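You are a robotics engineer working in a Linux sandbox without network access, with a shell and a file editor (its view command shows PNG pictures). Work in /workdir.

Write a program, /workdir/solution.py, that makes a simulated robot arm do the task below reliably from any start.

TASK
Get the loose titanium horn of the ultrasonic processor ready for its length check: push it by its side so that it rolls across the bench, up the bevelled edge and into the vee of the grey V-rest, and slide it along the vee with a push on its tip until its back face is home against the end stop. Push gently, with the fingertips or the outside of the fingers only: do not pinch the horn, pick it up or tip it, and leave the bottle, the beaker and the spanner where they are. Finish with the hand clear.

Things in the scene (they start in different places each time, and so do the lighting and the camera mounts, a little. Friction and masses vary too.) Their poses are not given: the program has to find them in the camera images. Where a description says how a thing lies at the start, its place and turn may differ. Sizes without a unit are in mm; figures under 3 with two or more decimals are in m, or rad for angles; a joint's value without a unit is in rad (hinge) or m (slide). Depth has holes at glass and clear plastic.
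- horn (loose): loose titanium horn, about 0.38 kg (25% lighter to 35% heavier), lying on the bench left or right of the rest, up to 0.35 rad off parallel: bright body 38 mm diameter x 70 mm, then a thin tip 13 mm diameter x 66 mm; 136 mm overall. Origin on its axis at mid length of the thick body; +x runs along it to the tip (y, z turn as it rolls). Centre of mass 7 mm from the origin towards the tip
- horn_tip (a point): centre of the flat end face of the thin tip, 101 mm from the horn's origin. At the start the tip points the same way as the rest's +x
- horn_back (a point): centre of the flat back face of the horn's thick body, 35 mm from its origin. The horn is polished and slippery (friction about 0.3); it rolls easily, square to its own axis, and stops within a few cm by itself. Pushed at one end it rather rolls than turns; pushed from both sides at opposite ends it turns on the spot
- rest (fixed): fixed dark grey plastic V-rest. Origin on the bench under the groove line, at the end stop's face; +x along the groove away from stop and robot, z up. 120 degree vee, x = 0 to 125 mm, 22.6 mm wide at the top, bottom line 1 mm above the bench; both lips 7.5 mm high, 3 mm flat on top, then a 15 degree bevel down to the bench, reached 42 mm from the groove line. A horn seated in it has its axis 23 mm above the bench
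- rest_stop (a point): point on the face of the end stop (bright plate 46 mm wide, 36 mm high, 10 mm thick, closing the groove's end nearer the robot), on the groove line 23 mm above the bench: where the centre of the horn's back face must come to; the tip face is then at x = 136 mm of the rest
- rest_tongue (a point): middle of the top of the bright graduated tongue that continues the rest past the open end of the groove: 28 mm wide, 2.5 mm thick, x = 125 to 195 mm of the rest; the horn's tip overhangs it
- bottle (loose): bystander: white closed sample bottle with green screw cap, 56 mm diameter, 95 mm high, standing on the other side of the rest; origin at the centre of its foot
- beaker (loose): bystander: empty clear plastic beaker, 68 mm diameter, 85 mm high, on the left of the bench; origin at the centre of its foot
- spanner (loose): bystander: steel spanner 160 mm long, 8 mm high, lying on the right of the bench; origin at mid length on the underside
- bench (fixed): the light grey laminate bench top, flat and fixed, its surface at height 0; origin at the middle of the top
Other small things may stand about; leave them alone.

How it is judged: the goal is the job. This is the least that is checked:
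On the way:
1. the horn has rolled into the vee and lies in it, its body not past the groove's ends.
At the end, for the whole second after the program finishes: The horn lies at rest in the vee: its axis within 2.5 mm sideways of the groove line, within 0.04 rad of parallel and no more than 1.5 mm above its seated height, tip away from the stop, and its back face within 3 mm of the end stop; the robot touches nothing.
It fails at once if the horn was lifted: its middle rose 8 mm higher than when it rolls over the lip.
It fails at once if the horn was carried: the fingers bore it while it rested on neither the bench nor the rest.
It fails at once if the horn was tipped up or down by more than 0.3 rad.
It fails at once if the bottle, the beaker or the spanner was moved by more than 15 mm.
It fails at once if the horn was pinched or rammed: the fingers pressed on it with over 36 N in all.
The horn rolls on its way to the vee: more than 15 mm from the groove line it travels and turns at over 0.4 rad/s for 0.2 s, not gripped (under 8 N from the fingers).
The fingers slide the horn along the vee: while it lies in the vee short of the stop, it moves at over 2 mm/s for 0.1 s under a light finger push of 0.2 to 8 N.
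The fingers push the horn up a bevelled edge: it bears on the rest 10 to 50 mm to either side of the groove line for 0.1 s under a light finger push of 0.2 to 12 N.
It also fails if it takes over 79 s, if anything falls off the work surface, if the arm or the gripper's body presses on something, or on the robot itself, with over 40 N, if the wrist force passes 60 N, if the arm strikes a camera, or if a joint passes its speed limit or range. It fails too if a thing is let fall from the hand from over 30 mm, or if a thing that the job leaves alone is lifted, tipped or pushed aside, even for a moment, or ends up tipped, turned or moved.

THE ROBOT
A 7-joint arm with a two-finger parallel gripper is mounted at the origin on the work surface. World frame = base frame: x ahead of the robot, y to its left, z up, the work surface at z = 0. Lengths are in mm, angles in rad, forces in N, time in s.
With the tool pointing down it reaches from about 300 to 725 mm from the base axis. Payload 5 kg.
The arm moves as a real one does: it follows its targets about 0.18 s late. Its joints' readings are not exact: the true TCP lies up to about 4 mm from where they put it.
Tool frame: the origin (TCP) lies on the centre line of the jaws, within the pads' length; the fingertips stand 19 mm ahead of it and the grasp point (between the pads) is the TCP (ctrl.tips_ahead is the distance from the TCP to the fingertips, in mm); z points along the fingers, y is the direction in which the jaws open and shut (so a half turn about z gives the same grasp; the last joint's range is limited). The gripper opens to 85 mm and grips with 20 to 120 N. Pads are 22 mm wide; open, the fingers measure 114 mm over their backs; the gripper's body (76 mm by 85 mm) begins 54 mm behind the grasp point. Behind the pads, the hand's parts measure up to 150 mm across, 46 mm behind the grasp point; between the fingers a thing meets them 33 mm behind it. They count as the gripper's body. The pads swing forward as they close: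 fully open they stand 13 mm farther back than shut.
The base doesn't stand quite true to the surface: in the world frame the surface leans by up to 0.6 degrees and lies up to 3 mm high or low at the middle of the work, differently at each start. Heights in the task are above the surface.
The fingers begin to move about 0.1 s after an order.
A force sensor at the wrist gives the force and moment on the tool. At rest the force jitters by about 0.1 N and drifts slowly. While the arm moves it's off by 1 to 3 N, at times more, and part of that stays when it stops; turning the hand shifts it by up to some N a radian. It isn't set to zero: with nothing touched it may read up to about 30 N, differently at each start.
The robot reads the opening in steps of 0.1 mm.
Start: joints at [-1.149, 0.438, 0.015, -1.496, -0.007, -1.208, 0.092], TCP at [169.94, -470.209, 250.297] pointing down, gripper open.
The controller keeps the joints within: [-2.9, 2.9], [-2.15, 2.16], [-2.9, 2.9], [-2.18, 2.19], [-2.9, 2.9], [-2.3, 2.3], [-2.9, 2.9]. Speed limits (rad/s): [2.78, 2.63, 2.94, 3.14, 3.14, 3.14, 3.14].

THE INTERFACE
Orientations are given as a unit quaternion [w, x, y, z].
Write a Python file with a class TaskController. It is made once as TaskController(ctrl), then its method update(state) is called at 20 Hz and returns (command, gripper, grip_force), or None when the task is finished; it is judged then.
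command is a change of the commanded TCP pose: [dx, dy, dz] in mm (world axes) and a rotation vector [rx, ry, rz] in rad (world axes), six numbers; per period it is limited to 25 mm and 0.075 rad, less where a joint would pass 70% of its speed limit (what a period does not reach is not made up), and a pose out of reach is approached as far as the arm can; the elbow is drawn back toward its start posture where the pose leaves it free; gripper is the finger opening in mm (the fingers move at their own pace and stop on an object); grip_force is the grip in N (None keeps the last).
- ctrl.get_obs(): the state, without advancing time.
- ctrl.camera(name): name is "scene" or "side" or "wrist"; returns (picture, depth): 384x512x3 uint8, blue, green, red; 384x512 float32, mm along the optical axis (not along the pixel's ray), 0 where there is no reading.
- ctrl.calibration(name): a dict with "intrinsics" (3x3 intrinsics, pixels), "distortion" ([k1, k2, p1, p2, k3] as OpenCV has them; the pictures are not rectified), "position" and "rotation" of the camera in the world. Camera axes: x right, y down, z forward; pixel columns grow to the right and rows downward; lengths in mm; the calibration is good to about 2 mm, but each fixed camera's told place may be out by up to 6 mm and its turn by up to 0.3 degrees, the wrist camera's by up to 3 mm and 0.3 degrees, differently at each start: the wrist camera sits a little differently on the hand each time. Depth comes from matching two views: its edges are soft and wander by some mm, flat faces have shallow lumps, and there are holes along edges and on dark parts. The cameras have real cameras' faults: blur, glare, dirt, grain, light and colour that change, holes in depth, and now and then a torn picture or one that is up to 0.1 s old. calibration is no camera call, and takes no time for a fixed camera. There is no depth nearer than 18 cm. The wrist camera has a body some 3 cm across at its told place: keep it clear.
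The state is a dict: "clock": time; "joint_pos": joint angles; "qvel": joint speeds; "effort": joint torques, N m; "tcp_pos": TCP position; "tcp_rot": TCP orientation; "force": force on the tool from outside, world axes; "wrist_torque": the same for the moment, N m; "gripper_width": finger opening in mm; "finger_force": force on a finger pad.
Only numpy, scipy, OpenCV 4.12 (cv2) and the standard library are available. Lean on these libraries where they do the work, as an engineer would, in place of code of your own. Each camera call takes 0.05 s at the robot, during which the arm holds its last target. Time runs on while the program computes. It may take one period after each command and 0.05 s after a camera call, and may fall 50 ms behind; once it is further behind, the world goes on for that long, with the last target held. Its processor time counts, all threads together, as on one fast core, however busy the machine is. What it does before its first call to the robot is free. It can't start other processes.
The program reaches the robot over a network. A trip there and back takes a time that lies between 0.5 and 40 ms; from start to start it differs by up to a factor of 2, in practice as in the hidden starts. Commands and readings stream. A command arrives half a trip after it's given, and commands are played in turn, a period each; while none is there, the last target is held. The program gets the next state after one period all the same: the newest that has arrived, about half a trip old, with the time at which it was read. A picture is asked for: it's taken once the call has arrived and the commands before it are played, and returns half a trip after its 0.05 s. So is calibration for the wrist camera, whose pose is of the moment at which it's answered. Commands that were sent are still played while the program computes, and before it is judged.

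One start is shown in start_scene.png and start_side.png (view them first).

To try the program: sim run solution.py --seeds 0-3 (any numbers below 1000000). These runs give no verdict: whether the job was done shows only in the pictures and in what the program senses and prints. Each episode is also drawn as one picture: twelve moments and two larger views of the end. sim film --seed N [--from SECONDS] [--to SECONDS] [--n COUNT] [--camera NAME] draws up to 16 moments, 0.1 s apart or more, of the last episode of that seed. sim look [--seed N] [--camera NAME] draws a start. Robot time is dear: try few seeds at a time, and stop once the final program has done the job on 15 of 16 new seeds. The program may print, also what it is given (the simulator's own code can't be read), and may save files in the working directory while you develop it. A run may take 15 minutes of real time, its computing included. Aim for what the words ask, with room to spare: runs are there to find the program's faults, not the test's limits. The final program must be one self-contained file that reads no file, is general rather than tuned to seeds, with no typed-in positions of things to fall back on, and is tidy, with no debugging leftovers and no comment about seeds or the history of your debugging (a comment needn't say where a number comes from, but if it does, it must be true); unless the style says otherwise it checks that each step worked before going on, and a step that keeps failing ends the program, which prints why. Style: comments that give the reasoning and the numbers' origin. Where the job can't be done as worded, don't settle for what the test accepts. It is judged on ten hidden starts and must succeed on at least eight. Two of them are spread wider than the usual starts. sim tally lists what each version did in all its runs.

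View /workdir/start_scene.png

View /workdir/start_side.png

```bash
cd /workdir; ls -la; sim --help; sim run --help; sim look --help; sim film --help; nproc; python3 -c "import scipy, cv2, numpy; print(scipy.__version__, cv2.__version__, numpy.__version__)"
```

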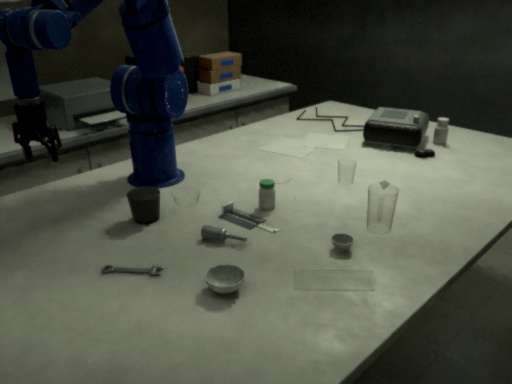

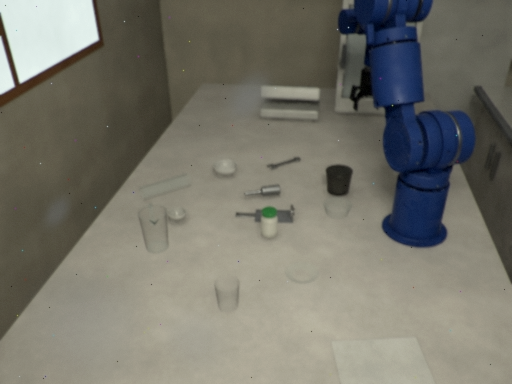

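```text
total 488
drwxr-xr-x  3 agent agent   4096 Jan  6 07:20 .
drwxr-xr-x 23 root  root    4096 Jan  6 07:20 ..
drwxr-xr-x  2 agent agent   4096 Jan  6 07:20 pics
-rw-r--r--  1 agent agent 250117 Jan  1  1970 start_scene.png
-rw-r--r--  1 agent agent 231219 Jan  1  1970 start_side.png
usage: sim [-h] {run,look,film,tally} ...

positional arguments:
  {run,look,film,tally}

options:
  -h, --help            show this help message and exit
usage: sim run [-h] [--seeds SEEDS] [--film] program

positional arguments:
  program

options:
  -h, --help     show this help message and exit
  --seeds SEEDS
  --film
usage: sim look [-h] [--seed SEED] [--camera CAMERA]

options:
  -h, --help       show this help message and exit
  --seed SEED
  --camera CAMERA
usage: sim film [-h] [--seed SEED] [--from START] [--to STOP] [--n N]
                [--camera CAMERA]

options:
  -h, --help       show this help message and exit
  --seed SEED
  --from START
  --to STOP
  --n N
  --camera CAMERA
4
1.16.1 4.12.0 2.3.5
```

```bash
cd /workdir; for s in 1 2 3; do sim look --seed $s; done; sim look --seed 1 --camera wrist; ls pics
cat > probe.py <<'E'
import numpy as np, pickle, cv2
class TaskController:
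    def __init__(s, ctrl):
        s.c=ctrl
        o=ctrl.get_obs(); print(o, ctrl.tips_ahead, [a for a in dir(ctrl) if not a.startswith('_')])
        for n in ['scene','side','wrist']:
            print(n, ctrl.calibration(n))
    def update(s, st):
        return None
E
sim run probe.py --seeds 1
```

```text
picture: /workdir/pics/look_1.png
picture: /workdir/pics/look_2.png
picture: /workdir/pics/look_3.png
picture: /workdir/pics/look_4.png
look_1.png
look_2.png
look_3.png
look_4.png
seed 1: ran (1.32 s)
  peaks (forces smoothed over 0.04 s; joint_speed as a share of its limit): {'wrist_N': 0.06, 'joint_speed': 0.0}
  printed:
    {'clock': 0.0, 'joint_pos': array([-1.1487049 ,  0.4381388 ,  0.01507987, -1.49681965, -0.00671492,
           -1.2079979 ,  0.09169672]), 'qvel': array([-1.32721285e-03, -2.53906191e-05,  1.72283458e-03,  1.34294238e-03,
            1.13610498e-03,  1.38333712e-03,  7.31993032e-04]), 'effort': array([ 3.54102097e-01, -7.06969054e+01, -3.22463897e+00,  2.62083060e+01,
           -1.07114754e+00,  2.62521003e-02,  1.66519610e-02]), 'tcp_pos': array([ 169.86030557, -469.88379455,  249.77212082]), 'tcp_rot': array([-3.79684667e-04,  8.18531646e-01, -5.74461060e-01, -5.38600787e-04]), 'force': array([ 1.17221517, -7.32367165, -3.34141188]), 'wrist_torque': array([ 0.02321104, -0.01268115,  0.0149842 ]), 'finger_force': 0.0, 'gripper_width': 85.41} 19.0 ['IKError', 'calibration', 'camera', 'get_obs', 'tips_ahead']
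    scene {'intrinsics': array([[486.72      ,   0.        , 260.40666667],
           [  0.        , 486.72      , 207.5       ],
           [  0.        ,   0.        ,   1.        ]]), 'distortion': array([-0.0055,  0.    ,  0.    ,  0.    ,  0.    ]), 'position': array([ 1478.86818655, -1009.6760172 ,   687.02184645]), 'rotation': array([-0.50040385,  0.78558332,  0.30754513, -0.19460427])}
    side {'intrinsics': array([[486.82666667,   0.        , 260.51333333],
           [  0.        , 486.82666667, 204.3       ],
           [  0.        ,   0.        ,   1.        ]]), 'distortion': array([-0.0007,  0.    ,  0.    ,  0.    ,  0.    ]), 'position': array([ 323.07574206, 1457.51503048,  935.57045419]), 'rotation': array([ 0.04023932, -0.06064168,  0.86895808, -0.4895051 ])}
    wrist {'intrinsics': array([[486.88,   0.  , 249.18],
           [  0.  , 486.88, 194.3 ],
           [  0.  ,   0.  ,   1.  ]]), 'distortion': array([0.0161, 0.    , 0.    , 0.    , 0.    ]), 'position': array([ 219.82333969, -534.5545303 ,  372.04396916]), 'rotation': array([-0.02676871, -0.17002017,  0.97339619,  0.15124961])}
1 run
```

```bash
cd /workdir; python3 -c "
import cv2,numpy as np
im=[cv2.imread(f'pics/look_{i}.png') for i in (1,2,3,4)]
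print([i.shape for i in im])
cv2.imwrite('m.png',np.vstack([np.hstack(im[:2]),np.hstack(im[2:])]))"
```

View /workdir/m.png

```text
[(384, 512, 3), (384, 512, 3), (384, 512, 3), (384, 512, 3)]
```

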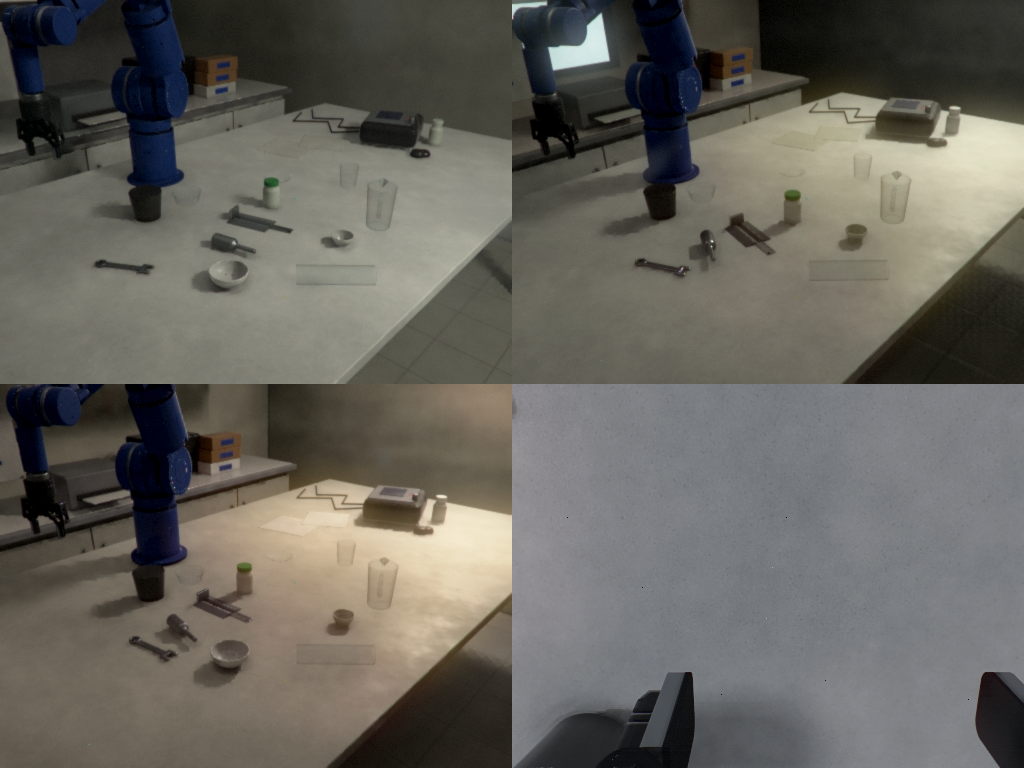

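```bash
cd /workdir; mkdir -p data; cat > probe.py <<'E'
import numpy as np, pickle, cv2, os
from scipy.spatial.transform import Rotation as Ro
def R(q): return Ro.from_quat([q[1],q[2],q[3],q[0]])
def down(yaw): return Ro.from_euler('z',yaw)*Ro.from_euler('x',np.pi)
class TaskController:
    def __init__(s, ctrl):
        s.c=ctrl; s.st=ctrl.get_obs(); s.p=s.st['tcp_pos'].copy(); s.r=R(s.st['tcp_rot']); s.g=85; s.D=[]
        s.gen=s.run()
    def snap(s,n):
        im,d=s.c.camera(n); s.D.append(dict(n=n,im=im,d=d,cal=s.c.calibration(n),st=s.st))
    def move(s,p,r,v=250,w=1.0):
        p0=s.p.copy(); r0=s.r; rv=(r*r0.inv()).as_rotvec(); p=np.array(p,float)
        n=int(max(np.linalg.norm(p-p0)/v,np.linalg.norm(rv)/w)*1.5*20)+2
        for i in range(1,n+1):
            u=i/n; u=u*u*(3-2*u)
            pn=p0+u*(p-p0); rn=Ro.from_rotvec(rv*u)*r0
            c=np.r_[pn-s.p,(rn*s.r.inv()).as_rotvec()]; s.p=pn; s.r=rn
            yield c
        for i in range(10): yield np.zeros(6)
        print(s.st['clock'],s.st['tcp_pos']-s.p,(R(s.st['tcp_rot'])*s.r.inv()).as_rotvec(),s.st['joint_pos'].round(2),s.st['force'].round(1))
    def run(s):
        s.snap('scene'); s.snap('side')
        s.g=0
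        yield from s.move([520,0,300],down(0))
        s.snap('wrist')
        yield from s.move([520,-50,170],down(0))
        s.snap('wrist')
        yield from s.move([520,50,170],down(0))
        s.snap('wrist')
        pickle.dump(s.D,open('data/p%d.pkl'%len(os.listdir('data')),'wb'))
    def update(s, st):
        s.st=st
        c=next(s.gen,None)
        return None if c is None else (c,s.g,20)
E
sim run probe.py --seeds 0-5
python3 -c "
import cv2,numpy as np,pickle
rows=[]
for k in range(3):
    D=pickle.load(open(f'data/p{k}.pkl','rb'))
    rows.append(np.hstack([D[2]['im'],D[3]['im'],D[4]['im']]))
cv2.imwrite('m.png',np.vstack(rows))"
```

View /workdir/m.png

```text
seed 0: ran (8.53 s)
  peaks (forces smoothed over 0.04 s; joint_speed as a share of its limit): {'wrist_N': 1.18, 'joint_speed': 0.17}
  printed:
    4.2583 [ 0.17506014 -1.33912195  0.87153963] [-2.48618123e-03 -2.03221577e-03  9.48486210e-05] [-0.11  0.39  0.29 -1.41 -0.11 -1.36  0.18] [  3.7   7.2 -12.7]
    5.775 [-0.2873698  -2.44766964  1.6326355 ] [-0.00031051 -0.00216736 -0.0040167 ] [-0.11  0.53  0.14 -1.58 -0.08 -1.03  0.05] [  3.5   7.  -12.6]
    7.1 [ 1.1514998  -1.67198355  0.29795202] [ 0.00041951 -0.00425867 -0.00349588] [ 0.1   0.54  0.11 -1.57 -0.07 -1.02  0.23] [  3.4   7.7 -12.8]
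seed 1: ran (8.42 s)
  peaks (forces smoothed over 0.04 s; joint_speed as a share of its limit): {'wrist_N': 1.15, 'joint_speed': 0.17}
  printed:
    4.2333 [ 0.19709494 -1.25086896  0.87009599] [-0.00235538 -0.00203478  0.00018409] [-0.11  0.39  0.28 -1.41 -0.11 -1.36  0.18] [ 1.5 -7.1 -3.6]
    5.7333 [-0.33843877 -2.53751302  1.57378923] [-0.00031432 -0.00204594 -0.00418172] [-0.11  0.53  0.14 -1.58 -0.08 -1.03  0.05] [ 1.1 -6.5 -3.2]
    7.025 [ 1.13740386 -1.61494172  0.2953548 ] [ 0.00045226 -0.0042223  -0.00353094] [ 0.1   0.54  0.11 -1.57 -0.07 -1.02  0.23] [ 1.2 -6.9 -3.3]
seed 2: ran (8.49 s)
  peaks (forces smoothed over 0.04 s; joint_speed as a share of its limit): {'wrist_N': 1.16, 'joint_speed': 0.17}
  printed:
    4.2417 [ 0.17105156 -1.33527239  0.88422085] [-2.48161246e-03 -2.03759158e-03  6.90004320e-05] [-0.11  0.39  0.29 -1.41 -0.11 -1.36  0.18] [ -0.3  -2.9 -11.1]
    5.7583 [-0.29175327 -2.43497431  1.63109619] [-0.00029972 -0.00214178 -0.00403077] [-0.11  0.53  0.14 -1.58 -0.08 -1.03  0.05] [  0.1  -3.2 -10.7]
    7.0667 [ 1.1203557  -1.67199164  0.28858746] [ 0.00040966 -0.00419574 -0.00351448] [ 0.1   0.54  0.11 -1.57 -0.07 -1.02  0.23] [ -0.3  -2.8 -11. ]
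seed 3: ran (8.44 s)
  peaks (forces smoothed over 0.04 s; joint_speed as a share of its limit): {'wrist_N': 1.18, 'joint_speed': 0.17}
  printed:
    4.2333 [ 0.17572045 -1.25750216  0.8693816 ] [-0.00236799 -0.00201956  0.00017636] [-0.11  0.39  0.28 -1.41 -0.11 -1.36  0.18] [3.8 0.  0.2]
    5.7333 [-0.35282286 -2.54143632  1.57456085] [-0.00033479 -0.00205056 -0.00418216] [-0.11  0.53  0.14 -1.58 -0.08 -1.03  0.05] [ 3.4 -0.1  0.9]
    7.0333 [ 1.12194709 -1.62761019  0.28377302] [ 0.00043429 -0.00420208 -0.00357567] [ 0.1   0.54  0.11 -1.57 -0.07 -1.02  0.23] [ 3.4 -0.4 -0.1]
seed 4: ran (8.49 s)
  peaks (forces smoothed over 0.04 s; joint_speed as a share of its limit): {'wrist_N': 1.16, 'joint_speed': 0.17}
  printed:
    4.25 [ 0.18959517 -1.24998944  0.86244922] [-0.00236029 -0.00201301  0.00016925] [-0.11  0.39  0.28 -1.41 -0.11 -1.36  0.18] [-8.7 -0.9 -3.1]
    5.7667 [-0.35265076 -2.53571907  1.56885074] [-0.0003224  -0.00202573 -0.0042095 ] [-0.11  0.53  0.14 -1.58 -0.08 -1.03  0.05] [-8.6 -1.  -2.3]
    7.075 [ 1.15348492 -1.61098805  0.29657898] [ 0.00045366 -0.00425279 -0.00354697] [ 0.1   0.54  0.11 -1.57 -0.07 -1.02  0.23] [-8.8 -1.1 -2.7]
seed 5: ran (8.45 s)
  peaks (forces smoothed over 0.04 s; joint_speed as a share of its limit): {'wrist_N': 1.13, 'joint_speed': 0.17}
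  printed:
    4.2417 [ 0.18965559 -1.26982597  0.8700483 ] [-0.00237385 -0.00205761  0.00014681] [-0.11  0.39  0.28 -1.41 -0.11 -1.36  0.18] [ 2.3 -9.3 -1.7]
    5.7417 [-0.34506825 -2.54540209  1.57389833] [-0.00031808 -0.00205813 -0.00421089] [-0.11  0.53  0.14 -1.58 -0.08 -1.03  0.05] [ 1.9 -9.1 -1.8]
    7.0417 [ 1.13461153 -1.62970062  0.28418571] [ 0.00044469 -0.00422637 -0.00358115] [ 0.1   0.54  0.11 -1.57 -0.07 -1.02  0.23] [ 1.9 -9.2 -1.9]
seed 0 drawn, picture: /workdir/pics/film_7_0.png
seed 1 drawn, picture: /workdir/pics/film_7_1.png
seed 2 drawn, picture: /workdir/pics/film_7_2.png
seed 3 drawn, picture: /workdir/pics/film_7_3.png
seed 4 drawn, picture: /workdir/pics/film_7_4.png
seed 5 drawn, picture: /workdir/pics/film_7_5.png
6 run
```

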